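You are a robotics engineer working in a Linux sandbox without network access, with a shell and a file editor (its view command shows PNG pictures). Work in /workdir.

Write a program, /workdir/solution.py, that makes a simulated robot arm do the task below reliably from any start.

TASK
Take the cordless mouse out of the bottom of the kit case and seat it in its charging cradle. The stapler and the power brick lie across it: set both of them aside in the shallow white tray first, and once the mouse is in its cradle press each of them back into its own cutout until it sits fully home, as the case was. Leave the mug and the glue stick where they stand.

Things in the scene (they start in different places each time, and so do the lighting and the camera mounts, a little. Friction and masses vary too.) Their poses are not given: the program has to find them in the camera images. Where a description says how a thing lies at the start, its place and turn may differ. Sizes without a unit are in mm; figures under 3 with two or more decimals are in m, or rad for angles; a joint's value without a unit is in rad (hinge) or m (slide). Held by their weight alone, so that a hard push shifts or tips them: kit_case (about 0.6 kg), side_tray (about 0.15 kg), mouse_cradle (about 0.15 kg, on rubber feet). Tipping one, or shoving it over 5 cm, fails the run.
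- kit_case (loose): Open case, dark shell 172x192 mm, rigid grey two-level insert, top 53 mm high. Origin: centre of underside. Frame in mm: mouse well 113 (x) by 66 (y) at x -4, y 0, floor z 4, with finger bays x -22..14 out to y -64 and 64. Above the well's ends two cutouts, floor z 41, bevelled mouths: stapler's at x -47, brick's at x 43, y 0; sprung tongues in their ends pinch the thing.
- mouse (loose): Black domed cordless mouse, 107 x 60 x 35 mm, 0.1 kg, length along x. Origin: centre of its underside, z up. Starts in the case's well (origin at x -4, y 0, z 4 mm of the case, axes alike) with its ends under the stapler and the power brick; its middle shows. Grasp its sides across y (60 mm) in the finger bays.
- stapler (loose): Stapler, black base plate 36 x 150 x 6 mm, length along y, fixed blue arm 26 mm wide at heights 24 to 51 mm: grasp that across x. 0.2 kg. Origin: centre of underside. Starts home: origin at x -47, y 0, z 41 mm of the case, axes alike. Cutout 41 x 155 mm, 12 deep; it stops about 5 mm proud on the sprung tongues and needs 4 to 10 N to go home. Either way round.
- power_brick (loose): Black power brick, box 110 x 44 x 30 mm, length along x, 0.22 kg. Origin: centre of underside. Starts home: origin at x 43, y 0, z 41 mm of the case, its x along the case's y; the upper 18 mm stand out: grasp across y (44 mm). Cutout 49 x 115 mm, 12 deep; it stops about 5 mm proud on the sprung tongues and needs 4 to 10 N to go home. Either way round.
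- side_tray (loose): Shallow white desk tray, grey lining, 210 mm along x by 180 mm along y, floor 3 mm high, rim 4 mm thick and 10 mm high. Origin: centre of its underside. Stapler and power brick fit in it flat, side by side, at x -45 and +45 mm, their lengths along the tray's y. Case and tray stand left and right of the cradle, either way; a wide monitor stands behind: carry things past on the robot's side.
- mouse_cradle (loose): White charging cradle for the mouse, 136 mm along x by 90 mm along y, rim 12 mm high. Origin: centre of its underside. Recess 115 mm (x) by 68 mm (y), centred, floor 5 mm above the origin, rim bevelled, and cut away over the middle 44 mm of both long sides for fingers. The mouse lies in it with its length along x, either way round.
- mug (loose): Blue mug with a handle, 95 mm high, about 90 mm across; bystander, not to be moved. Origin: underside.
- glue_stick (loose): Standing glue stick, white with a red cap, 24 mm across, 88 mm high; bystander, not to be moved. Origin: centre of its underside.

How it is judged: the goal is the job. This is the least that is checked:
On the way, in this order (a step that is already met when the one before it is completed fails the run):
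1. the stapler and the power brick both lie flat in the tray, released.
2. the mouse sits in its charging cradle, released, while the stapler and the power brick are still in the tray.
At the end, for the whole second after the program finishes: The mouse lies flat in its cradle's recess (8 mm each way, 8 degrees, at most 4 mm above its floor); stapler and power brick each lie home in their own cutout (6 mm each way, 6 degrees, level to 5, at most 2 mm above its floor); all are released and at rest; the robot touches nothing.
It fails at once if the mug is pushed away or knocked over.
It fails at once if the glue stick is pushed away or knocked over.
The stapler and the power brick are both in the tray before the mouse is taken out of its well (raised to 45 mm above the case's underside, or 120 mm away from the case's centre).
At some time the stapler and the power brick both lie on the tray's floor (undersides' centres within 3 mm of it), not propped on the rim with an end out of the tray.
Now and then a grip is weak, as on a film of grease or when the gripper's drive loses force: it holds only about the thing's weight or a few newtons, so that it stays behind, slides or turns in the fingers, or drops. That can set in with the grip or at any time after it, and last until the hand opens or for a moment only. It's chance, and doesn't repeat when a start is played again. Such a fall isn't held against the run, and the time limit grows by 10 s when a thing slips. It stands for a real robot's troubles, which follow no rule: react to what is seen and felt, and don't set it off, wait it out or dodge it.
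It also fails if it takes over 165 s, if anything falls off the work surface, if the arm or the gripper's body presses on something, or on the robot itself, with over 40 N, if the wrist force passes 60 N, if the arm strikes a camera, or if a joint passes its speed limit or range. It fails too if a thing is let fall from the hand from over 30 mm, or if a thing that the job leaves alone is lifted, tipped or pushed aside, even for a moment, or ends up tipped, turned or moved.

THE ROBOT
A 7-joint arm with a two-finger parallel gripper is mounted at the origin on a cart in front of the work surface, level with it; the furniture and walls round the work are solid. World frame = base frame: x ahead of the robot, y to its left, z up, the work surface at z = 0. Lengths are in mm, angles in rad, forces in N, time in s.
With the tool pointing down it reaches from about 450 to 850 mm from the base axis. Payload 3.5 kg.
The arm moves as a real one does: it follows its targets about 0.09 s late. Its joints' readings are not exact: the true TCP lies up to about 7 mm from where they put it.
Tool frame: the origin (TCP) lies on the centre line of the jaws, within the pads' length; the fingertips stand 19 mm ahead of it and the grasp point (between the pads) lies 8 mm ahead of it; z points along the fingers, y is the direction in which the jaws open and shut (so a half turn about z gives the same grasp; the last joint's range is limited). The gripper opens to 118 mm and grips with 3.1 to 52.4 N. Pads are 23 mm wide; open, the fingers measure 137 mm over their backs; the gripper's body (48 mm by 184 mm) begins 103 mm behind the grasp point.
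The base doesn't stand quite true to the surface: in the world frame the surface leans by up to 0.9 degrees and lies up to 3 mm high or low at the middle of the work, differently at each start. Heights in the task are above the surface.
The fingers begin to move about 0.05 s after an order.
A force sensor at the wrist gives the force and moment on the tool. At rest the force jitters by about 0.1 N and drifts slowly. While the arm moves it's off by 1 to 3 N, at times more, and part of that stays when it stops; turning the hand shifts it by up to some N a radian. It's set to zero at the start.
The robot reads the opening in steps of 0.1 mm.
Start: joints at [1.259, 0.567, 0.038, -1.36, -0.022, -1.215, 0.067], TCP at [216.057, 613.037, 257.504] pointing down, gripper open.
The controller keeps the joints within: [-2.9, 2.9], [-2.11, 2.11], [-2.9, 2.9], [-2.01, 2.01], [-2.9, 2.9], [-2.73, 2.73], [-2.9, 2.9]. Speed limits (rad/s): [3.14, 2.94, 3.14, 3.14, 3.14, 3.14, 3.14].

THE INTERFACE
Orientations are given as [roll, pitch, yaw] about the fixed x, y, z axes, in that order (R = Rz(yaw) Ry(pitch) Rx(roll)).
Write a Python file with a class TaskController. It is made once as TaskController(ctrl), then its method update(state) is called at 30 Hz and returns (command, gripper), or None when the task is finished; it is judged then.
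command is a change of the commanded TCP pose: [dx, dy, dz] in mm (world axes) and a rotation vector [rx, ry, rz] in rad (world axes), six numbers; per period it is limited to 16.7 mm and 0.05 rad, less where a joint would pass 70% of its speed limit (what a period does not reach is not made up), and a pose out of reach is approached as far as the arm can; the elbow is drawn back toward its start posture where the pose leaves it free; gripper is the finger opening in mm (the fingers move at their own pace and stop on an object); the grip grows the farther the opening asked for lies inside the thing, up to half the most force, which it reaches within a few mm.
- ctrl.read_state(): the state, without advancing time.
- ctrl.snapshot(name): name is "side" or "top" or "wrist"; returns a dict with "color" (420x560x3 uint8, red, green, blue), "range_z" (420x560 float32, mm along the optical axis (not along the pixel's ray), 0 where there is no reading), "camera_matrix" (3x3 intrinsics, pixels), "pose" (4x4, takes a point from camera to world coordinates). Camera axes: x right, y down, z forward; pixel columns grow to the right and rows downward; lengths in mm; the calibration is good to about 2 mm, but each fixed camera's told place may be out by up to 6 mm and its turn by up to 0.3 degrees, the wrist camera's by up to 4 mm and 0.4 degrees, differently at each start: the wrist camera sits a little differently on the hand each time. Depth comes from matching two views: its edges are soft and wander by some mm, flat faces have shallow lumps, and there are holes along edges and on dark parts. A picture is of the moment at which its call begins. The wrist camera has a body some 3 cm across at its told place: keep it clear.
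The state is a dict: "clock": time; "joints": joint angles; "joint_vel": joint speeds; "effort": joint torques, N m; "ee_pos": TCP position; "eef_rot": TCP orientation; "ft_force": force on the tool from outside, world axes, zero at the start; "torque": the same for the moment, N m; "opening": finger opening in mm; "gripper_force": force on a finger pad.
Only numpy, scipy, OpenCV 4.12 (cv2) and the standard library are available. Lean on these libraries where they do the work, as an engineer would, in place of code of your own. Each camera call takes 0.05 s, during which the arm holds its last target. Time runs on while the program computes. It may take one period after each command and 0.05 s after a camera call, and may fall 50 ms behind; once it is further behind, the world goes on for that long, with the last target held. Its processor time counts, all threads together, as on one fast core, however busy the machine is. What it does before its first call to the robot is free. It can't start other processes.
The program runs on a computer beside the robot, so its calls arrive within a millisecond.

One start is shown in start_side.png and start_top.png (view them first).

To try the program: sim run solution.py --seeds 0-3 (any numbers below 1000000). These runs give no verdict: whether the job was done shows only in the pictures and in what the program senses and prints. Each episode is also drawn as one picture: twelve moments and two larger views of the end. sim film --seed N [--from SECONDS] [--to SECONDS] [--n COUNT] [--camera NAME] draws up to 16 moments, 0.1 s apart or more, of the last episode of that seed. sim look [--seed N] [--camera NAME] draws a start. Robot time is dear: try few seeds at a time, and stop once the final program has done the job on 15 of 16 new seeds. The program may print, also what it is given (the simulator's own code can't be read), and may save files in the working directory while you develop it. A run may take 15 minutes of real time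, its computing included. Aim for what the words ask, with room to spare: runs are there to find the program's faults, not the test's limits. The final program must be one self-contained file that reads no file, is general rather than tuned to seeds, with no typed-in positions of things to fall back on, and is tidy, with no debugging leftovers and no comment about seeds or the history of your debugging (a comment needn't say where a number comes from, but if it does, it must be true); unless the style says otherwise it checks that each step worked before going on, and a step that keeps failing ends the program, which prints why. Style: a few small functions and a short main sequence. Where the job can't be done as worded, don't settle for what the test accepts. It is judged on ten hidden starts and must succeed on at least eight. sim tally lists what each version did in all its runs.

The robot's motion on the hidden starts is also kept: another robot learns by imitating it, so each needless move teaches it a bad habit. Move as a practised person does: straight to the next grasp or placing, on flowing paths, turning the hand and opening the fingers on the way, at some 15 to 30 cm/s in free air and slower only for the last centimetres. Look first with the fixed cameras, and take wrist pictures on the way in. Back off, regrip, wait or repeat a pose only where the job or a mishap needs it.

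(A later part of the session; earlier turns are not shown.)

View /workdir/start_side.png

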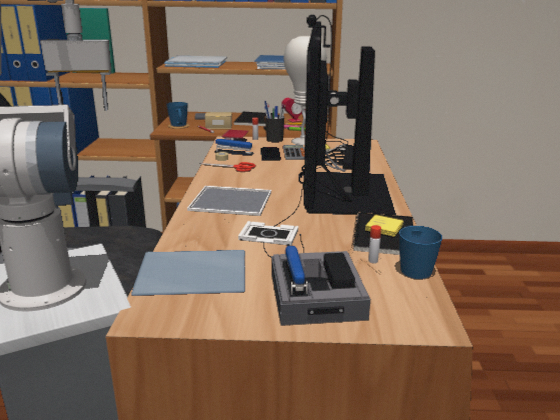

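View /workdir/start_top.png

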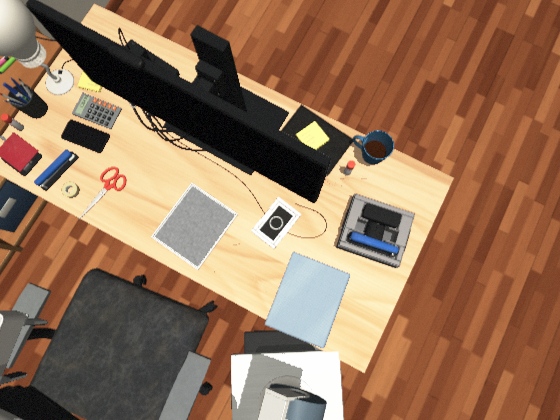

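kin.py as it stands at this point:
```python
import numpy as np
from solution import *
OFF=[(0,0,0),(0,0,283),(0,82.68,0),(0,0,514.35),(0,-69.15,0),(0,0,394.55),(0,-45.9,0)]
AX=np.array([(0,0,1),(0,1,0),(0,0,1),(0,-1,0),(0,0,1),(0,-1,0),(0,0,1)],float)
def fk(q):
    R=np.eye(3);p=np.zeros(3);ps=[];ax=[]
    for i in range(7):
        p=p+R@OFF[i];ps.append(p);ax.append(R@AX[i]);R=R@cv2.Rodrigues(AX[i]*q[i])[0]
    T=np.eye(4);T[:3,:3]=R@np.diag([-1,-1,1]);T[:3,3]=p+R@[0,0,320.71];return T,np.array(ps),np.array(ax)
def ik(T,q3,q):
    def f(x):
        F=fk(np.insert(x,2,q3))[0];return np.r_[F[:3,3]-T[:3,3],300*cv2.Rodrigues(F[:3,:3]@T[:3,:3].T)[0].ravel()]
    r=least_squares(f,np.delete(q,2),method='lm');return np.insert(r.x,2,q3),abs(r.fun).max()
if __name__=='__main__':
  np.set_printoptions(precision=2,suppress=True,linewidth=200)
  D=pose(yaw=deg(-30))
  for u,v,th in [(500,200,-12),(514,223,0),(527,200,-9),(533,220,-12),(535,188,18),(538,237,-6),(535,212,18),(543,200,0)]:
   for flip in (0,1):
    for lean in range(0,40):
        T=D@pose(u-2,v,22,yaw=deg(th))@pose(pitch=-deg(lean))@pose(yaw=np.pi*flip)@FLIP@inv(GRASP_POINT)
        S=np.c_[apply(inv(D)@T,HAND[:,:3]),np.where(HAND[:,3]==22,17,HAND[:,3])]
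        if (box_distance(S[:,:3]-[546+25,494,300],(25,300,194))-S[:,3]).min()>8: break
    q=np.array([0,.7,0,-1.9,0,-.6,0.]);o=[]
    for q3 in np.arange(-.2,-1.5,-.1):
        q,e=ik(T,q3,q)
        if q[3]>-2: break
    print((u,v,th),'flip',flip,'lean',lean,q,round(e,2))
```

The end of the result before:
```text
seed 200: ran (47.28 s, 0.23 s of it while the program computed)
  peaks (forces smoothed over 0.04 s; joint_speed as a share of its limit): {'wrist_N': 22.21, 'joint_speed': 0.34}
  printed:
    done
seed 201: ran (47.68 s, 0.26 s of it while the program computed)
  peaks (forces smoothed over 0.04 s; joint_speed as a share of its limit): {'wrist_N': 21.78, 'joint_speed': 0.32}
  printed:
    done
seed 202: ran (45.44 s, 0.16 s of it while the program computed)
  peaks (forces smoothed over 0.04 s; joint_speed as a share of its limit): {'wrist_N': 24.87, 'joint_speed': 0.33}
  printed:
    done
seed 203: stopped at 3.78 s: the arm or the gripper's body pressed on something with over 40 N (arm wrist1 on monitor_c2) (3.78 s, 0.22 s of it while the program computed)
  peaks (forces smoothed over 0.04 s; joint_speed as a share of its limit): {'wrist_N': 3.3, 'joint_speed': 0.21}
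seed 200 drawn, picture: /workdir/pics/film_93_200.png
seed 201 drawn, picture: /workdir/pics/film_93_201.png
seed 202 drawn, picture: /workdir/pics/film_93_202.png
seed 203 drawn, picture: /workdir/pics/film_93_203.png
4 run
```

```bash
cd /workdir && cat probe4.py; sim film --seed 203 --from 1.5 --to 3.8 --n 8 --camera top
```

View /workdir/pics/film_93_203.png

```text
"""Unpack the kit case, seat the mouse in its cradle and pack the case again.

Lengths are in mm and angles in rad; poses are 4x4 matrices. The motions are
generators that yield one command per control period.
"""
from collections import Counter
from contextlib import suppress
from dataclasses import dataclass

import cv2
import numpy as np
from scipy.optimize import least_squares
from scipy.spatial.transform import Rotation
from scipy.special import expit

cv2.setNumThreads(1)
inv, norm, deg = np.linalg.inv, np.linalg.norm, np.radians


# ---------------------------------------------------------------- geometry

def pose(x=0., y=0., z=0., roll=0., pitch=0., yaw=0.):
    T = np.eye(4)
    T[:3, :3] = Rotation.from_euler("xyz", [roll, pitch, yaw]).as_matrix()
    T[:3, 3] = x, y, z
    return T


def apply(T, points):
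    return points @ T[:3, :3].T + T[:3, 3]


def raised(T, height):
    return pose(z=height) @ T


def heading(T):
    return np.arctan2(T[1, 0], T[0, 0])


def slope(T):
    return np.arccos(np.clip(T[2, 2], -1, 1))


def box_distance(points, half):
    """Signed distance to a centred box or rectangle."""
    q = np.array([abs(points[..., axis]) - h for axis, h in enumerate(half)])
    return np.sqrt(np.sum(np.maximum(q, 0) ** 2, axis=0)) + np.minimum(q.max(0), 0)


def lattice(*axes):
    return np.stack(np.meshgrid(*axes, indexing="ij"), -1).reshape(-1, len(axes)).astype(float)


# ---------------------------------------------------------------- the job

# The level rectangles (length, width, height) that make up each holder's silhouette.
HOLDERS = {"case": ((172, 192, 0), (172, 192, 43), (164, 184, 53)),
           "tray": ((210, 180, 0), (210, 180, 10)),
           "cradle": ((136, 90, 0), (136, 90, 12))}


@dataclass
class Top:
    """The upper surface of a thing: a box with rounded edges or, with no radius, a dome."""
    frame: np.ndarray
    half: tuple
    depth: float   # how far down from its top the shape is true to the thing
    radius: float = None

    def distance(self, points):
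        if self.radius:
            return box_distance(points, np.subtract(self.half, self.radius)) - self.radius
        return 25 * (sum(abs(points[:, axis] / h) ** 2.45 for axis, h in enumerate(self.half)) ** (1 / 2.45) - 1)


@dataclass(eq=False)
class Thing:
    """A thing to move. Its frame is at the centre of its underside, x along its length."""
    name: str
    size: tuple          # length, width where it is gripped, height
    grip_height: float
    top: Top
    observable: tuple    # which of x, y, z, roll, pitch, yaw its top shows well
    seats: dict          # holder -> its pose there
    holder: str = "case"
    local: np.ndarray = None   # its last known pose in that holder
    known: bool = True   # False from a mishap until it is seen again

    def outline(self):
        length, width, height = self.size
        return lattice(np.linspace(-.5, .5, 5) * length, (-width / 2, width / 2), (0, height))


def make_things():
    across = np.pi / 2
    stapler = Thing("stapler", (150, 24, 51), 33, Top(pose(-1, 0, 28.3, pitch=.04), (71, 12.5, 20), 7, 7),
                    (0, 1, 2, 4, 5), {"case": pose(-47, 0, 41, yaw=across), "tray": pose(-55, 0, 3, yaw=across)})
    brick = Thing("power brick", (110, 44, 30), 28, Top(pose(z=15), (55, 22, 15), 5, 3),
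                  (0, 1, 2, 3, 4, 5), {"case": pose(43, 0, 41, yaw=across), "tray": pose(28, 0, 3, yaw=across)})
    mouse = Thing("mouse", (107, 58, 35), 17, Top(pose(1.6, 0, 4, pitch=.08), (51.4, 31, 30), 21),
                  (0, 1, 2, 5), {"case": pose(-4, 0, 4), "cradle": pose(z=5)})
    for thing in (stapler, brick, mouse):
        thing.local = thing.seats["case"]
    return stapler, brick, mouse


class Mishap(Exception):
    """A step went wrong and may be tried again."""


class Failure(Exception):
    """The job cannot go on."""


# ---------------------------------------------------------------- perception

class View:
    """A snapshot as flat arrays of rays, points and colours."""

    def __init__(self, shot, camera=None, step=2):
        self.camera = shot["pose"] if camera is None else camera
        self.shot, K = shot, shot["camera_matrix"]
        depth = shot["range_z"][::step, ::step]
        v, u = np.mgrid[:420:step, :560:step]
        rays = np.stack([(u - K[0, 2]) / K[0, 0], (v - K[1, 2]) / K[1, 1], np.ones(u.shape)], -1)
        self.shape = depth.shape
        self.rays = rays.reshape(-1, 3) @ self.camera[:3, :3].T
        self.points = self.camera[:3, 3] + self.rays * depth.reshape(-1, 1)
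        self.valid = depth.ravel() > 0
        self.color = shot["color"][::step, ::step].reshape(-1, 3).astype(np.float32)
        self.hidden = np.zeros(depth.size, bool)

    def grown(self, mask, pixels):
        kernel = np.ones((2 * pixels + 1,) * 2, np.uint8)
        return cv2.dilate(mask.reshape(self.shape).astype(np.uint8), kernel).ravel() > 0

    def hide_fingers(self, tool, opening):
        x, y, z = apply(inv(tool), self.points).T
        fingers = (abs(x) < 16) & (z < 22) & (abs(abs(y) - opening / 2 - 6) < 8)
        self.hidden = self.grown(self.valid & (fingers | (z < -60)), 3)
        self.valid &= ~self.hidden


def warmth(color):
    """High on the wooden desk; low on grey, white and black things, lit or shaded."""
    return (color[..., 0] - color[..., 2]) / (color[..., 0] + color[..., 2] + 60)


def fit_desk(points, guess):
    """The desk's plane, as `guess` lifted and tilted onto the points that lie near it."""
    local = apply(inv(guess), points)
    A, c = np.c_[local[:, :2], np.ones(len(local))], np.zeros(3)
    for tolerance in (20, 8, 4, 2.5):
        near = abs(local[:, 2] - A @ c) < tolerance
        if near.sum() < 100:
            return guess
        c = np.linalg.lstsq(A[near], local[near, 2], rcond=None)[0]
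    return guess @ pose(z=c[2], roll=c[1], pitch=-c[0])


CELL = 4
MAP = np.mgrid[100:900:CELL, -700:700:CELL].astype(float)


def template(reach, background, *rectangles):
    """A square map patch with (centre x, length, width, value) rectangles painted on it."""
    n = reach // CELL * 2 + 1
    x, y = np.mgrid[:n * CELL, :n * CELL] + .5 - n * CELL / 2
    patch = np.full(x.shape, background, np.float32)
    for centre, length, width, value in rectangles:
        patch[(abs(x - centre) < length / 2) & (abs(y) < width / 2)] = value
    return cv2.resize(patch, (n, n), interpolation=cv2.INTER_AREA)


TEMPLATES = {
    "case": {"height": template(132, 0, (0, 172, 192, 53), (-4, 36, 128, 25),
                                (-47, 26, 140, 92), (43, 44, 110, 71))},
    "tray": {"warmth": template(140, 1, (0, 210, 180, 0)),
             "blue": template(140, .65, (0, 210, 180, 1), (0, 200, 170, .65))},
    "cradle": {"warmth": template(84, 1, (0, 136, 90, 0)),
               "blue": template(84, .65, (0, 136, 90, 1), (0, 92, 52, .2))},
}


def map_desk(view):
    """The desk's plane, and maps of it from straight above, from a fixed camera."""
    points = view.points[view.valid]
    points = points[(norm(points[:, :2], axis=1) < 900) & (points[:, 0] > 150)]
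    desk = fit_desk(points[::7], np.eye(4))
    cells = np.stack([*MAP, np.full(MAP[0].shape, 6.)], -1)
    pixels = apply(inv(view.camera) @ desk, cells) @ view.shot["camera_matrix"].T
    pixels = (pixels[..., :2] / pixels[..., 2:]).astype(np.float32)
    color = cv2.remap(cv2.GaussianBlur(view.shot["color"], (0, 0), .5), pixels, None,
                      cv2.INTER_LINEAR).astype(np.float32)
    local = apply(inv(desk), points)
    index = np.round((local[:, :2] - MAP[:, 0, 0]) / CELL).astype(int)
    keep = (local[:, 2] < 130) & ((index >= 0) & (index < MAP[0].shape)).all(1)
    height = np.zeros(MAP[0].shape, np.float32)
    np.maximum.at(height, tuple(index[keep].T), local[keep, 2])
    # The ripple keeps the normalised correlation defined where a map is blank.
    ripple = (np.indices(height.shape).sum(0) % 2).astype(np.float32)
    return desk, {"height": height + ripple, "blue": color[..., 2] + ripple,
                  "warmth": np.clip(warmth(color), .02, .1) + ripple / 1000}


def find_holder(name, desk, maps):
    """(score, pose) of the best match of a holder's template, at any place and turn."""
    best = (-1, None)
    for turn in range(-90, 270 if name == "case" else 90, 6):
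        score = 0
        for layer, patch in TEMPLATES[name].items():
            middle = len(patch) // 2
            M = cv2.getRotationMatrix2D((middle, middle), turn, 1)
            turned = cv2.warpAffine(patch, M, patch.shape, borderMode=cv2.BORDER_REPLICATE)
            score += cv2.matchTemplate(maps[layer], turned, cv2.TM_CCOEFF_NORMED)
        _, peak, _, (column, row) = cv2.minMaxLoc(score / len(TEMPLATES[name]))
        if peak > best[0]:
            best = peak, desk @ pose(*MAP[:, row + middle, column + middle], yaw=deg(turn))
    return best


def find_monitor(view):
    """The monitor's panel as a box: its pose (x away from the robot, y left) and half sizes."""
    points = view.points[view.valid & (view.color.max(1) < 110)]
    points = points[(points[:, 0] > 450) & (norm(points[:, :2], axis=1) < 1000) & (points[:, 2] > 60)]
    band = points[(points[:, 2] > 150) & (points[:, 2] < 400), :2].astype(np.float32)
    if len(band) < 300:
        raise Failure("the monitor is not in the top picture")
    dx, dy, x, y = cv2.fitLine(band, cv2.DIST_L1, 0, .01, .001).ravel()
    face = pose(x, y, yaw=np.arctan(-dx / dy))
    local = apply(inv(face), points)
    local = local[abs(local[:, 0]) < 6]
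    low, high = np.transpose([np.percentile(local[local[:, 2] > 150, 1], [.5, 99.5]),
                              np.percentile(local[:, 2], [2, 99.5])])
    return face @ pose(25, *(low + high) / 2), np.r_[25, (high - low) / 2 + [5, 15]]


def camera_offset(view, tool, opening):
    """How far the wrist camera's points are off, in the tool frame, judged by the open fingers."""
    points = apply(inv(tool), view.points[view.valid])
    offsets = []
    for side in (1, -1):
        finger = points[(abs(points[:, 0]) < 30) & (abs(points[:, 2] + 30) < 35) & (points[:, 1] * side > 40)]
        x, y, z = finger.T
        pad = np.median(y[(abs(x) < 5) & (z > -30)])
        behind = (y - pad) * side
        flank = np.median(x[(abs(behind - 5) < 1.5) & (x > 0) & (z > -30)])
        face = (abs(x - flank + 10) < 5) & (abs(behind) < 5)
        pad_end = np.sort(z[face])[np.sum(behind[face] > 1.3)]
        offsets.append([flank - 10.7, pad - side * opening / 2, pad_end + 43])
    return np.mean(offsets, axis=0)


def fit_holder(view, name, guess):
    """Refine a holder's pose: the desk's plane from depth, then its silhouette against the wood."""
    levels, warm = np.array(HOLDERS[name], float), warmth(view.color)
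    T = fit_desk(view.points[np.flatnonzero(view.valid & (warm > .06))[::15]], guess)
    to_local, eye = inv(T), apply(inv(T), view.camera[:3, 3])
    above = view.valid & (apply(to_local, view.points)[:, 2] > levels[-1, 2] + 8)
    rays = view.rays @ T[:3, :3]
    rays = rays[:, :2] / rays[:, 2:]

    def distance(p, rays):
        c, s = np.cos(p[2] / 100), np.sin(p[2] / 100)
        turn = np.array([[c, -s], [s, c]])
        rays, origin = rays @ turn, (eye[:2] - p[:2]) @ turn
        return np.min([box_distance(origin + rays * (z - eye[2]), (length / 2, width / 2))
                       for length, width, z in levels], axis=0)

    p = np.zeros(3)
    start = distance(p, rays)
    near = (abs(start) < 30) & ~(view.hidden | view.grown(above, 2))
    rays, warm, start = rays[near], warm[near], start[near]
    if min(np.sum(start < -8), np.sum(start > 8)) < 100:
        raise Mishap(f"the {name} is not in view")
    grey, wood = np.median(warm[start < -8]), np.percentile(warm[start > 8], 65)
    wood = np.clip(3 * (warm - grey) / max(wood - grey, .05) - .8, 0, 1)
    for blur in (7, 2, .7):
        edge = np.flatnonzero(abs(distance(p, rays)) < 4 * blur)
        edge = edge[::len(edge) // 900 + 1]
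        edge_rays, edge_wood = rays[edge], wood[edge]
        fit = least_squares(lambda q: expit(distance(p + q, edge_rays) / blur) - edge_wood,
                            np.zeros(3), method="lm", ftol=1e-3, max_nfev=6)
        p += fit.x
    if np.mean(abs(fit.fun)) > .33:
        raise Mishap(f"the {name} is not where it was expected")
    return T @ pose(p[0], p[1], yaw=p[2] / 100)


def fit_thing(view, thing, guess, frame=None, free=None):
    """Refine a thing's pose on its top surface; None if too little of that surface is there.

    Only the `free` ones of x, y, z, roll, pitch, yaw about `frame` may change.
    """
    top, free = thing.top, list(free or thing.observable)
    frame = guess @ pose(z=thing.size[2]) if frame is None else frame
    to_top, lowest = inv(guess @ top.frame) @ frame, top.half[2] - top.depth
    points = apply(inv(frame), view.points[view.valid & (view.color[:, 0] < 130)])
    points = points[box_distance(apply(to_top, points), top.half) < 30]

    def change(p):
        full, T = np.zeros(6), np.eye(4)
        full[free] = p
        T[:3, :3], T[:3, 3] = cv2.Rodrigues(full[3:] / 50)[0], full[:3]
        return T

    def near_top(p, reach, below=0):
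        local = apply(to_top @ change(p), points)
        return points[(abs(top.distance(local)) < reach) & (local[:, 2] > lowest - below)]

    p = np.zeros(len(free))
    for near_enough in ((12, 4), (5,), (2.5,)):
        near = near_top(p, *near_enough)
        if len(near) < 150:
            return None
        near = near[::len(near) // 700 + 1]
        p = least_squares(lambda q: np.r_[np.arcsinh(top.distance(apply(to_top @ change(q), near))), .05 * q],
                          p, method="lm", ftol=1e-3, max_nfev=8).x
    cells = np.floor(apply(to_top @ change(p), near_top(p, 1.5))[:, :2] / 4) @ [1000, 1]
    if len(np.unique(cells)) * 16 < .4 * 4 * top.half[0] * top.half[1]:
        return None
    return frame @ inv(change(p)) @ inv(frame) @ guess


def loose_poses(view, thing, desk, taken):
    """Rough poses for a fallen thing: one for each dark or blue lump outside the `taken` boxes."""
    local = apply(inv(desk), view.points)
    lumps = view.valid & (view.color[:, 0] < 130) & (warmth(view.color) < .08) & (abs(local[:, 2] - 80) < 62)
    for frame, half in taken:
        lumps &= box_distance(apply(inv(frame), view.points), half) > 5
    lumps = cv2.morphologyEx(lumps.reshape(view.shape).astype(np.uint8), cv2.MORPH_OPEN, np.ones((2, 2)))
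    count, labels = cv2.connectedComponents(cv2.dilate(lumps, np.ones((3, 3))))
    for label in range(1, count):
        points = local[(labels * lumps).ravel() == label]
        if len(points) < 200:
            continue
        centre, sides, angle = cv2.minAreaRect(points[:, :2].astype(np.float32))
        flat = pose(*centre, yaw=deg(angle + (0 if sides[0] > sides[1] else 90)))
        x, _, z = apply(inv(flat), points).T
        reach = max(sides) / 4
        ends = [z[abs(x - at) < 10] for at in (-reach, reach)]
        if min(map(len, ends)) > 10:
< truncated lines 344-360 >
... # mm of travel that a radian of turning counts for


def to_vector(tool):
    return np.r_[tool[:3, 3], LEVER * Rotation.from_matrix((tool @ FLIP)[:3, :3]).as_euler("xyz")]


def to_pose(vector):
    return pose(*vector[:3], *vector[3:] / LEVER) @ FLIP


def arm_spheres(tool, load=None):
    """Spheres round the hand, the points it carries and the motor left of the wrist."""
    wrist = apply(tool, WRIST)
    ahead = pose(yaw=np.arctan2(wrist[1], wrist[0]) - .15)[:3, 0]
    left = np.cross(ahead, tool[:3, 2])
    motor = [wrist + MOTOR_LENGTH * left / norm(left) + s * ahead for s in (35, 0, -35, -70, -105)]
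    points = np.vstack([motor, apply(tool, np.zeros((0, 3)) if load is None else load)])
    return np.vstack([np.c_[apply(tool, HAND[:, :3]), HAND[:, 3]], np.c_[points, np.zeros(len(points))]])


class Monitor:
    def __init__(self, frame, half):
        self.frame, self.half = frame, half

    def gap(self, spheres):
        return (box_distance(apply(inv(self.frame), spheres[..., :3]), self.half) - spheres[..., 3]).min(-1)

    def clearance(self, tool, load=None):
        return self.gap(arm_spheres(tool, load))

    def is_natural(self, tool):
        """Whether the hand faces the monitor or the left, which keeps its last joint in range."""
        return -np.pi / 4 <= heading(inv(self.frame) @ tool) < 3 * np.pi / 4

    def pushed_clear(self, tool):
        """The tool, moved toward the robot until it is well clear."""
        while self.clearance(tool) < 25:
            tool = pose(*self.frame[:3, :2] @ [-8.5, -5]) @ tool
        return tool

    def route(self, start, goal, load=None):
        """Path vectors like a taut band that keeps off the monitor and off the robot's base."""
        a, b = to_vector(start), to_vector(goal)
        t = np.linspace(0, 1, 17)[:, None]
        line = a + (b - a) * np.where(np.arange(6) < 2, t, t * t * (3 - 2 * t))
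        spheres = np.array([arm_spheres(to_pose(v), load) for v in line])
        ends, length = self.gap(spheres)[[0, -1]], norm(b[:2] - a[:2])
        margin = np.minimum(30, np.minimum(ends[0] + .15 * length * t, ends[1] + .15 * length * (1 - t)))
        away, inner = self.frame[:2, :2] @ [-.85, -.5], min(460, norm(a[:2]), norm(b[:2]))
        band = line[:, :2].copy()
        for _ in range(60):
            band[1:-1] = (band[:-2] + band[2:]) / 2 * .8 + band[1:-1] * .2
            band *= np.maximum(1, inner / norm(band, axis=1, keepdims=True))
            shift = np.pad(band - line[:, :2], ((0, 0), (0, 2)))
            band += away * np.clip(margin - self.gap(spheres + shift[:, None])[:, None], 0, 40)
        return np.c_[band, line[:, 2:]]


# ---------------------------------------------------------------- the arm

DT, ACCELERATION = 1 / 30, 1000
FAST, BRISK, SLOW = 280, 150, 60
STIFFNESS = 18   # N per mm that the target lies inside an obstacle


class Arm:
    def __init__(self, ctrl):
        self.ctrl = ctrl
        self.sense(ctrl.read_state())
        self.target, self.velocity = to_vector(self.tool), np.zeros(6)
        self.finger_target, self.grip_width = self.opening, None
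        shot = ctrl.snapshot("wrist")
        self.told_mount = inv(self.tool) @ shot["pose"]
        offset = camera_offset(View(shot, step=1), self.tool, self.opening)
        if not norm(offset) < 12:
            raise Failure("the wrist camera does not see the fingers where they should be")
        self.mount = pose(*-offset) @ self.told_mount

    def sense(self, state):
        self.tool, self.force = pose(*state["ee_pos"], *state["eef_rot"]), np.array(state["ft_force"])
        self.opening, self.grip_force = state["opening"], state["gripper_force"]

    def look(self):
        """A wrist view, and the tool's pose at its moment."""
        shot = self.ctrl.snapshot("wrist")
        tool = shot["pose"] @ inv(self.told_mount)
        view = View(shot, tool @ self.mount)
        view.hide_fingers(tool, self.opening)
        return view, tool

    def step(self, change, trim=0):
        """One period. `trim` is sent on top of the change, to make up for the arm's own error."""
        old, self.target, self.velocity = self.target, self.target + change, change / DT
        sent = self.target + trim
        turn = Rotation.from_matrix(to_pose(sent)[:3, :3] @ to_pose(old)[:3, :3].T)
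        yield np.r_[sent[:3] - old[:3], turn.as_rotvec()]
        if self.grip_width and self.opening < self.grip_width - 5 and self.grip_force < 1:
            self.grip_width = None
            raise Mishap("it slipped out of the fingers")

    def follow(self, path, speed, end_speed=0, early=0):
        """Flow along path vectors, rounding corners; returns `early` before the end, at `end_speed`."""
        path, rest = list(path), self.force.copy()
        while True:
            while len(path) > 1 and norm(path[0] - self.target) < max(3, .12 * norm(self.velocity)):
                path.pop(0)
            gap = path[0] - self.target
            remaining = norm(gap) + norm(np.diff(path, axis=0), axis=1).sum()
            if remaining <= max(early, .05):
                return
            allowed = np.sqrt(end_speed ** 2 + 1.2 * ACCELERATION * (remaining - early))
            change = gap / norm(gap) * min(speed, allowed, remaining / DT) - self.velocity
            change *= min(1, ACCELERATION * DT * (1 if remaining > 5 else 3) / max(norm(change), 1e-9))
            yield from self.step((self.velocity + change) * DT)
            if norm(self.force - rest) > 20 and self.velocity[2] < 50:
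                raise Mishap("the hand met something on its way")

    def move(self, tool, *speeds):
        yield from self.follow([to_vector(tool)], *speeds)

    def swoop(self, corner, tool):
        """Curve from here past `corner` and down to `tool`, arriving still sinking."""
        t = np.linspace(.125, 1, 8)[:, None]
        path = (1 - t) ** 2 * self.target + 2 * t * (1 - t) * to_vector(corner) + t ** 2 * to_vector(tool)
        yield from self.follow(path, BRISK, 80, 3)

    def hold(self, seconds, until=lambda: False):
        for _ in range(round(seconds / DT)):
            if until():
                return
            yield from self.step(np.zeros(6))

    def lower(self, tool, mouth, touch, limit, overrun):
        """Sink onto `tool`, ever slower, giving way sideways on contact; returns the push felt.

        At height `mouth`, where a tight fit begins, it slows and makes sure it is in line. It stops
        at a push of `touch` near the goal, of `limit` anywhere, or `overrun` below the goal.
        """
        goal, rest, level = to_vector(tool), self.force.copy(), np.array([1, 1, 0, 1, 1, 1])
        speed, waited = -self.velocity[2], 0
        for _ in range(200):
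            error, felt = goal - to_vector(self.tool), self.force - rest
            height, ahead = -error[2], self.target[2] - goal[2]
            if felt[2] > (touch if height < 1 else limit) or height < -overrun:
                break
            speed = np.clip(4.5 * height, 7, min(120, max(speed, 0) + 30))
            if mouth:
                speed = min(speed, 25 + 7 * abs(ahead - mouth))
                if 1 < ahead - mouth < 4 and norm(error[:2]) > 1.5 and waited < 30:
                    speed, waited = 0, waited + 1
            if felt[2] > 3:
                sideways = np.r_[np.clip(.06 * felt[:2], -.3, .3), 0, 0, 0, 0]
                speed, trim = min(speed, 25), 0
            else:
                sideways = .5 * (goal - self.target) * level
                trim = np.clip(.15 * (error + self.target - goal), -.25, .25) * level
            yield from self.step(sideways - [0, 0, speed * DT, 0, 0, 0], trim)
        return felt[2]

    def close(self, width):
        self.finger_target = max(width - 20, 0)
        yield from self.hold(.7, until=lambda: self.grip_force > 20)
        yield from self.hold(.04)
        if abs(self.opening - width) > 6 or self.grip_force < 12:
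            raise Mishap(f"poor grip, {self.opening:.0f} mm wide at {self.grip_force:.0f} N")
        self.grip_width = self.opening

    def open(self, width, push=0):
        """Open the fingers, and take back the target's lead that made the `push`."""
        self.grip_width, self.finger_target = None, width
        yield from self.step(np.array([0, 0, 1.5 + max(push, 0) / STIFFNESS, 0, 0, 0]))
        yield from self.hold(.7, until=lambda: self.opening > min(width - 8, 115) + 4 * (width > 115))
        self.velocity *= 0


# ---------------------------------------------------------------- the task

MARGIN = 12    # least gap to the monitor at a grasp or a placing
HEADROOM = 14  # gap to what the hand travels over
TRIES = 5
FINGERTIPS = lattice((-12, 12), (-35, 35), [19])
# Per holder: how far above its seat a thing enters, and the pushes (N) at which lowering stops.
ENTRY = {"tray": dict(mouth=0, touch=2.5, limit=7, overrun=5),
         "cradle": dict(mouth=7, touch=2.5, limit=18, overrun=2),
         "case": dict(mouth=12, touch=19, limit=30, overrun=3)}


def leaned(tool, angle):
    """The tool leaned back about the axis on which its jaws pinch."""
    return tool @ GRASP_POINT @ pose(pitch=angle) @ inv(GRASP_POINT)


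class Scene:
    """Where everything is believed to be."""

    def __init__(self, ctrl):
        top, side = (View(ctrl.snapshot(name), step=1) for name in ("top", "side"))
        self.monitor, self.things = Monitor(*find_monitor(top)), make_things()
        desk, maps = map_desk(top)
        found = {name: find_holder(name, desk, maps) for name in HOLDERS}
        if found["cradle"][0] < .7:   # the monitor can hide it from above
            found["cradle"] = max(found["cradle"], find_holder("cradle", *map_desk(side)), key=lambda f: f[0])
        self.holders, self.aligned = {"desk": desk}, False
        for name, (score, T) in found.items():
            if score < .4:
                raise Failure(f"the {name} was not found")
            backwards = name != "case" and T[:3, 0] @ self.monitor.frame[:3, 0] < 0
            self.holders[name] = T @ HALF_TURN if backwards else T

    def where(self, thing):
        return self.holders[thing.holder] @ thing.local

    def height(self, points):
        return apply(inv(self.holders["desk"]), points)[..., 2]

    def level(self, *holders, without=None):
        """The height above the desk at which it is safe to travel over these holders."""
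        tops = [HOLDERS[name][-1][2] for name in holders if name in HOLDERS]
        tops += [self.height(apply(self.where(thing), thing.outline())).max()
                 for thing in self.things if thing.holder in (*holders, "desk", "cradle") and thing is not without]
        return max(45, *tops, 0) + HEADROOM

    def measure_holder(self, view, name):
        """Measure a holder anew. The first time, that also shows how far the top camera is off."""
        if name not in HOLDERS:
            return
        T = fit_holder(view, name, self.holders[name])
        if not self.aligned:
            shift, self.aligned = pose(*(T - self.holders[name])[:3, 3]), True
            self.monitor.frame = shift @ self.monitor.frame
            self.holders = {other: shift @ old for other, old in self.holders.items()}
        self.holders[name] = T

    def record(self, thing, T):
        """Note a thing's pose, relative to the holder that it lies on."""
        inside = [name for name, levels in HOLDERS.items()
                  if box_distance((inv(self.holders[name]) @ T)[:2, 3], np.divide(levels[0][:2], 2)) < 0]
        thing.holder, thing.known = (inside + ["desk"])[0], True
        thing.local = inv(self.holders[thing.holder]) @ T

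    def measure(self, view, thing):
        """Measure a thing near where it is believed to be, and its holder."""
        self.measure_holder(view, thing.holder)
        T = fit_thing(view, thing, self.where(thing))
        if T is None:
            raise Mishap(f"the {thing.name} is not where it was expected")
        self.record(thing, T)

    def search(self, view, thing, near):
        """Look for a thing where it last lay, in its seats, or fallen close to the point `near`."""
        for name in HOLDERS:
            if norm(self.holders[name][:2, 3] - near[:2]) < 130:
                with suppress(Mishap):
                    self.measure_holder(view, name)
        taken = [(self.monitor.frame, self.monitor.half + 10), (self.holders["case"], (88, 100, 52))]
        for other in self.things:
            if other is not thing:
                T = fit_thing(view, other, self.where(other))
                if T is not None:
                    self.record(other, T)
                taken.append((self.where(other), (other.size[0] / 2, other.size[1] / 2 + 2, other.size[2])))
        guesses = [self.holders[name] @ seat for name, seat in thing.seats.items()]
        guesses += loose_poses(view, thing, self.holders["desk"], taken)
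        fits = []
        for guess in guesses:
            for turn in (np.eye(4), HALF_TURN):
                T = fit_thing(view, thing, guess @ turn) if norm(guess[:2, 3] - near[:2]) < 220 else None
                T = None if T is None else fit_thing(view, thing, T)
                if T is not None and self.height(apply(T, thing.outline())).min() > -7:
                    fits.append((agreement(view, thing, T), T))
        if fits:
            self.record(thing, max(fits, key=lambda fit: fit[0])[1])

    def offset(self, thing, holder):
        """(sideways mm, turn, height of its higher end) of a thing from its seat in a holder."""
        d = inv(self.holders[holder] @ thing.seats[holder]) @ self.where(thing)
        rise = d[2, 3] + abs(d[2, 0]) * thing.size[0] / 2 + abs(d[2, 1]) * thing.size[1] / 2
        return abs(d[:2, 3]).max(), abs(np.arctan(d[1, 0] / d[0, 0])), rise

    def in_seat(self, thing, holder):
        """Whether it is over its seat and sunk into it, if not all the way."""
        shift, turn, rise = self.offset(thing, holder)
        if holder == "tray":
            return shift < 11 and turn < deg(8) and rise < 4
        return shift < 5.5 and turn < deg(5.5) and rise < 9

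    def is_home(self, thing, holder):
        limit = {"tray": 4, "cradle": 2.2, "case": 1.8}[holder]
        return thing.known and self.in_seat(thing, holder) and self.offset(thing, holder)[2] < limit


def agreement(view, thing, T):
    """How many of a view's points lie on the top of a thing at pose T."""
    local = apply(inv(T @ thing.top.frame), view.points[view.valid])
    local = local[(local[:, 2] > thing.top.half[2] - thing.top.depth) & (box_distance(local, thing.top.half) < 3)]
    return np.sum(abs(thing.top.distance(local)) < .8)


class TaskController:
    def __init__(s,c): s.c=c
    def update(s,st):
        sc=Scene(s.c);M=inv(sc.monitor.frame@pose(*-sc.monitor.half))
        print('L',' | '.join('%s u%4.0f v%4.0f th%3.0f'%(n,*(M@sc.holders[n])[:2,3],np.degrees(heading(M@sc.holders[n]))) for n in HOLDERS))
picture: /workdir/pics/part_2_203.png
```

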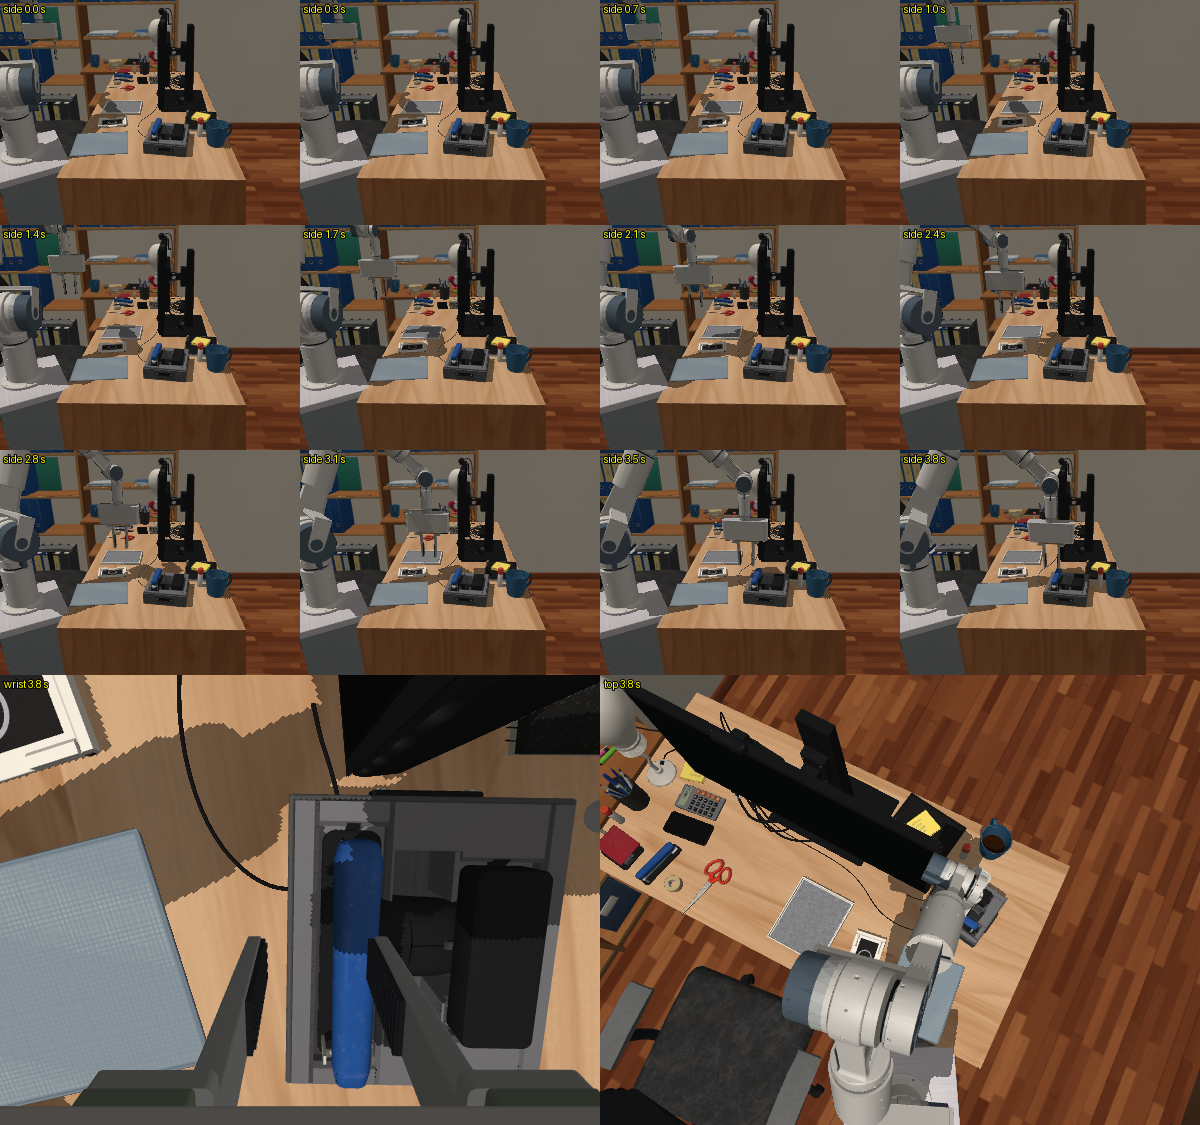

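```bash
cd /workdir && cat > tail2.py <<'E'

_TC2 = TaskController
class TaskController(_TC2):
    def __init__(s, c):
        super().__init__(c); s.top = c.snapshot('top'); s.side = c.snapshot('side')
    def update(s, st):
        r = super().update(st)
        if st['clock'] > 3.3:
            _L['monitor'] = (s.scene.monitor.frame, s.scene.monitor.half); _L['holders'] = s.scene.holders
            if 'x' not in _L: _L['x'] = 1; _pk.dump((s.top, s.side), open('data/s203.pkl', 'wb'))
            _pk.dump(_L, open('data/hit203.pkl', 'wb'))
        return None if st['clock'] > 5 else r
E
cat solution.py tail.py tail2.py > dev2.py; sim run dev2.py --seeds 203
cat > t13.py <<'E'
import pickle,numpy as np
from solution import *
from kin import fk
np.set_printoptions(precision=1,suppress=True,linewidth=200)
L=pickle.load(open('data/hit203.pkl','rb'));M=Monitor(*L['monitor']);print(M.half,M.frame[:3,3],np.degrees(heading(M.frame)))
C=M.frame@pose(-M.half[0],-M.half[1]);C[2,3]=0
D=pose(yaw=deg(-30));print('corner',apply(inv(D),C[:3,3]),'case',apply(inv(C),L['holders']['case'][:3,3]),np.degrees(heading(inv(C)@L['holders']['case'])))
for st,tg,*_ in L['log'][-30:]:
    q=st['joints'];T,ps,ax=fk(q)
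    left=ax[5] if ax[5]@np.cross([0,0,1],ps[5])>0 else -ax[5]
    fore=(ps[5]-ps[4])/norm(ps[5]-ps[4]);w=apply(T,WRIST)
    mot=np.array([w+108*left+s*fore for s in (35,0,-35,-70,-105)])
    tool=pose(*st['ee_pos'],*st['eef_rot'])
    print('%.2f'%st['clock'],apply(inv(C),st['ee_pos']),'w',apply(inv(C),w),'left',left@C[:3,:3]*100,'tip',apply(inv(C),mot[1]),'gap %.1f model %.1f target %.1f'%(M.gap(np.c_[mot,np.zeros(5)]),M.clearance(tool),M.clearance(to_pose(tg))),st['effort'])
top,side=pickle.load(open('data/s203.pkl','rb'))
for s in (top,side):
  v=View(s,step=1);P=apply(inv(C),v.points[v.valid&(v.color.max(1)<110)]);P=P[(abs(P[:,0]-20)<60)&(abs(P[:,1])<60)&(P[:,2]>120)]
  for z in range(120,520,50):
    Q=P[(P[:,2]>z)&(P[:,2]<z+50)]
    if len(Q): print(z,len(Q),np.percentile(Q[:,1],[0,2,10]),np.percentile(Q[:,0],[2,50,98]))
E
python3 t13.py
```

```text
seed 203: stopped at 3.82 s: the arm or the gripper's body pressed on something with over 40 N (arm wrist1 on monitor_c2) (3.82 s, 0.15 s of it while the program computed)
  peaks (forces smoothed over 0.04 s; joint_speed as a share of its limit): {'wrist_N': 3.22, 'joint_speed': 0.21}
  printed:
    0.1 GRASP stapler -> tray [-0. -4. -0.] 24
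    3.6 #0 case d=[ 8.  -8.4  1.6 -0.8] mon 0.3 stapler seat [ 0.5  0.8 -0.5 -0.  -0.1  0. ]
seed 203 drawn, picture: /workdir/pics/film_94_203.png
1 run
[ 25.  314.2 203.3] [754.8 150.6 323.5] -31.902737858335282
corner [543.  194.7   0. ] case [  47.9 -107.5    7.7] -7.756729573787258
2.77 [-190.7   90.6  165.1] w [-194.2   71.4  484.5] left [-54.7  83.6   4.4] tip [-253.3  161.7  489.3] gap 233.1 model 98.9 target 77.5 [-15.6  -9.4  -8.2   1.4   1.8   1.8  -0.6]
2.80 [-184.6   83.9  163.5] w [-188.2   64.4  482.9] left [-52.5  85.    4.6] tip [-245.   156.1  487.8] gap 224.5 model 92.7 target 71.5 [-15.4 -10.7  -8.5   1.3   1.7   1.7  -0.5]
2.83 [-178.5   77.   161.9] w [-182.3   57.3  481.3] left [-50.4  86.2   4.7] tip [-236.7  150.4  486.4] gap 216.0 model 86.6 target 65.6 [-15.7 -11.   -8.4   1.3   1.7   1.7  -0.5]
2.87 [-172.5   70.1  160.3] w [-176.4   50.1  479.7] left [-48.3  87.4   4.9] tip [-228.5  144.6  485. ] gap 207.6 model 80.5 target 59.7 [-15.7 -10.5  -8.4   1.7   1.7   1.7  -0.5]
2.90 [-166.6   63.1  158.8] w [-170.6   42.9  478.1] left [-46.1  88.6   5. ] tip [-220.4  138.6  483.5] gap 199.2 model 74.6 target 53.7 [-15.4  -9.4  -8.6   3.    1.8   1.7  -0.5]
2.93 [-160.9   55.8  157.1] w [-164.9   35.5  476.5] left [-44.   89.7   5.1] tip [-212.4  132.4  482. ] gap 191.0 model 68.8 target 47.8 [-15.3  -8.5  -7.9   5.    1.7   1.7  -0.5]
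2.97 [-155.4   48.3  155.4] w [-159.3   27.9  474.8] left [-41.8  90.7   5.3] tip [-204.4  125.9  480.5] gap 182.8 model 63.2 target 42.0 [-15.   -8.8  -6.8   7.9   1.7   1.7  -0.5]
3.00 [-150.    40.5  153.7] w [-153.8   20.2  473. ] left [-39.5  91.7   5.4] tip [-196.4  119.2  478.8] gap 174.7 model 57.7 target 36.1 [-14.8  -9.6  -5.6  11.5   1.7   1.6  -0.5]
3.03 [-145.    32.4  151.8] w [-148.4   12.3  471.2] left [-37.3  92.6   5.4] tip [-188.6  112.4  477.1] gap 166.7 model 52.5 target 30.2 [-14.6  -9.8  -4.2  16.    1.7   1.6  -0.5]
3.07 [-140.1   24.2  150.1] w [-143.1    4.4  469.4] left [-35.   93.5   5.5] tip [-180.9  105.4  475.4] gap 158.8 model 47.4 target 24.4 [-14.5  -9.6  -2.6  18.7   1.7   1.8  -0.5]
3.10 [-134.8   16.3  148.6] w [-137.5   -3.4  468. ] left [-32.8  94.3   5.5] tip [-172.9   98.4  474. ] gap 150.7 model 41.9 target 17.7 [-14.4  -9.3  -0.8  18.5   1.7   1.8  -0.5]
3.13 [-128.9    8.6  147.4] w [-131.8  -11.2  466.8] left [-30.5  95.1   5.6] tip [-164.8   91.5  472.9] gap 142.4 model 36.1 target 11.8 [-14.3  -7.7   1.4  18.6   1.7   1.7  -0.5]
3.17 [-122.6    1.2  146.4] w [-125.9  -18.7  465.8] left [-28.3  95.7   5.7] tip [-156.4   84.7  471.9] gap 133.8 model 29.8 target 11.9 [-14.   -5.1   4.2  19.5   1.7   1.1  -0.5]
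3.20 [-115.6   -6.   145.6] w [-119.6  -26.1  465. ] left [-26.2  96.3   5.7] tip [-147.8   78.   471.2] gap 125.0 model 22.9 target 17.7 [-13.6  -4.2   6.3  19.6   1.7   0.2  -0.5]
3.23 [-108.1  -12.6  144.9] w [-113.   -33.   464.2] left [-24.1  96.9   5.8] tip [-139.    71.7  470.5] gap 116.0 model 16.1 target 24.1 [-13.2  -5.1   6.2  19.    1.7  -0.9  -0.5]
3.27 [-100.3  -18.8  144.2] w [-106.2  -39.4  463.5] left [-22.2  97.3   5.9] tip [-130.2   65.7  469.8] gap 107.0 model 13.3 target 28.5 [-13.1  -6.7   5.4  18.4   1.7  -2.   -0.5]
3.30 [-92.9 -24.8 143.4] w [-99.4 -45.6 462.7] left [-20.3  97.7   6. ] tip [-121.3   59.9  469.1] gap 97.9 model 16.9 target 33.9 [-13.1  -8.4   4.7  17.9   1.7  -1.9  -0.5]
3.33 [-86.  -30.9 142.5] w [-92.5 -51.8 461.8] left [-18.5  98.1   6.1] tip [-112.5   54.1  468.3] gap 88.9 model 23.2 target 39.6 [-12.8  -9.6   4.4  18.4   1.7  -1.8  -0.5]
3.37 [-79.1 -36.9 141.7] w [-85.5 -57.9 461. ] left [-16.8  98.4   6.1] tip [-103.7   48.4  467.6] gap 80.0 model 28.6 target 36.2 [-12.1 -10.7   4.3  19.    1.6  -1.8  -0.5]
3.40 [-72.1 -42.8 141. ] w [-78.5 -63.8 460.3] left [-15.2  98.6   6.2] tip [-94.9  42.7 467. ] gap 71.0 model 33.1 target 30.1 [-10.5 -12.6   4.3  18.6   1.7  -1.8  -0.5]
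3.43 [-65.1 -48.6 140.5] w [-71.6 -69.6 459.7] left [-13.6  98.9   6.2] tip [-86.3  37.2 466.4] gap 62.2 model 38.8 target 24.2 [ -8.5 -15.1   4.2  17.8   1.7  -1.8  -0.5]
3.47 [-58.3 -54.1 140. ] w [-64.9 -75.1 459.2] left [-12.2  99.1   6.3] tip [-78.1  31.9 466. ] gap 53.8 model 40.8 target 18.2 [ -7.  -17.5   4.2  17.1   1.7  -1.8  -0.5]
3.50 [-52.  -59.2 139.5] w [-58.6 -80.1 458.7] left [-10.9  99.2   6.3] tip [-70.4  27.  465.5] gap 46.0 model 34.4 target 12.9 [ -6.  -19.5   4.3  16.7   1.7  -1.8  -0.5]
3.53 [-46.3 -63.9 139. ] w [-52.9 -84.8 458.3] left [-9.8 99.3  6.3] tip [-63.4  22.4 465.1] gap 38.8 model 28.6 target 8.3 [ -5.5 -21.    4.3  16.5   1.6  -1.8  -0.5]
3.57 [-41.1 -68.1 138.6] w [-47.7 -89.1 457.9] left [-8.7 99.4  6.4] tip [-57.1  18.3 464.8] gap 32.4 model 23.3 target 4.4 [ -5.1 -22.1   4.4  16.3   1.5  -1.8  -0.5]
3.60 [-36.5 -71.8 138.3] w [-43.1 -92.9 457.5] left [-7.8 99.5  6.4] tip [-51.6  14.6 464.4] gap 26.7 model 17.7 target 0.3 [ -4.8 -22.9   4.4  16.1   1.2  -1.8  -0.5]
3.68 [-28.4 -78.1 137.5] w [-34.9 -99.4 456.7] left [-6.3 99.6  6.5] tip [-41.7   8.1 463.8] gap 16.7 model 7.7 target -3.1 [ -2.8 -26.7   4.8  15.2   1.1  -1.9  -0.4]
3.72 [-26.8 -79.3 137.2] w [ -33.  -100.7  456.5] left [-6.  99.6  6.6] tip [-39.5   6.8 463.6] gap 14.4 model 5.5 target -1.5 [-12.7 -17.6   4.4  17.8   1.1  -1.6  -0.4]
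3.75 [-24.9 -80.5 137.1] w [ -30.9 -102.2  456.3] left [-5.7 99.6  6.6] tip [-37.    5.4 463.5] gap 11.9 model 3.0 target 2.1 [-15.7 -11.8   4.   18.5   1.1  -1.5  -0.4]
3.78 [-22.2 -82.1 137. ] w [ -28.4 -104.1  456.2] left [-5.3 99.6  6.7] tip [-34.1   3.5 463.4] gap 8.9 model 0.0 target 5.5 [-17.2  -7.9   3.7  18.4   1.2  -1.5  -0.4]
120 57 [11.9 12.1 16.4] [-7.4 -5.6  6. ]
170 61 [11.9 12.3 13.9] [-7.  -5.5  2.6]
220 81 [13.4 13.9 15.2] [-8.8 -6.9  2. ]
270 95 [13.  13.9 16.3] [-10.4  -8.1   0.2]
320 98 [ 9.7 10.4 12.2] [-10.8  -8.9  10.5]
370 119 [ 9.   9.4 10.7] [-11.   -8.5   7.7]
420 210 [ 9.2 10.1 12.4] [-10.5  -9.1  21.8]
470 234 [11.3 12.4 17.1] [-8.4  0.6 13.3]
120 106 [-9.8 -8.9 -6.9] [ 3.5 15.9 22.3]
170 182 [-10.3  -9.5  -7.7] [ 3.4 13.6 26.1]
220 168 [-11.1  -9.7  -7. ] [ 5.2 17.6 27.5]
270 223 [-11.6  -8.9  -6.8] [ 2.8 14.7 26.4]
320 210 [-9.4 -7.7 -6.2] [ 4.6 16.1 26. ]
370 247 [-11.5 -10.1  -8.2] [-1.4 11.5 25.3]
420 272 [-11.5  -9.   -6.5] [-0.7 14.6 26.5]
470 69 [-5.9 -4.5 -3.1] [ 3.4 12.4 21.7]
```

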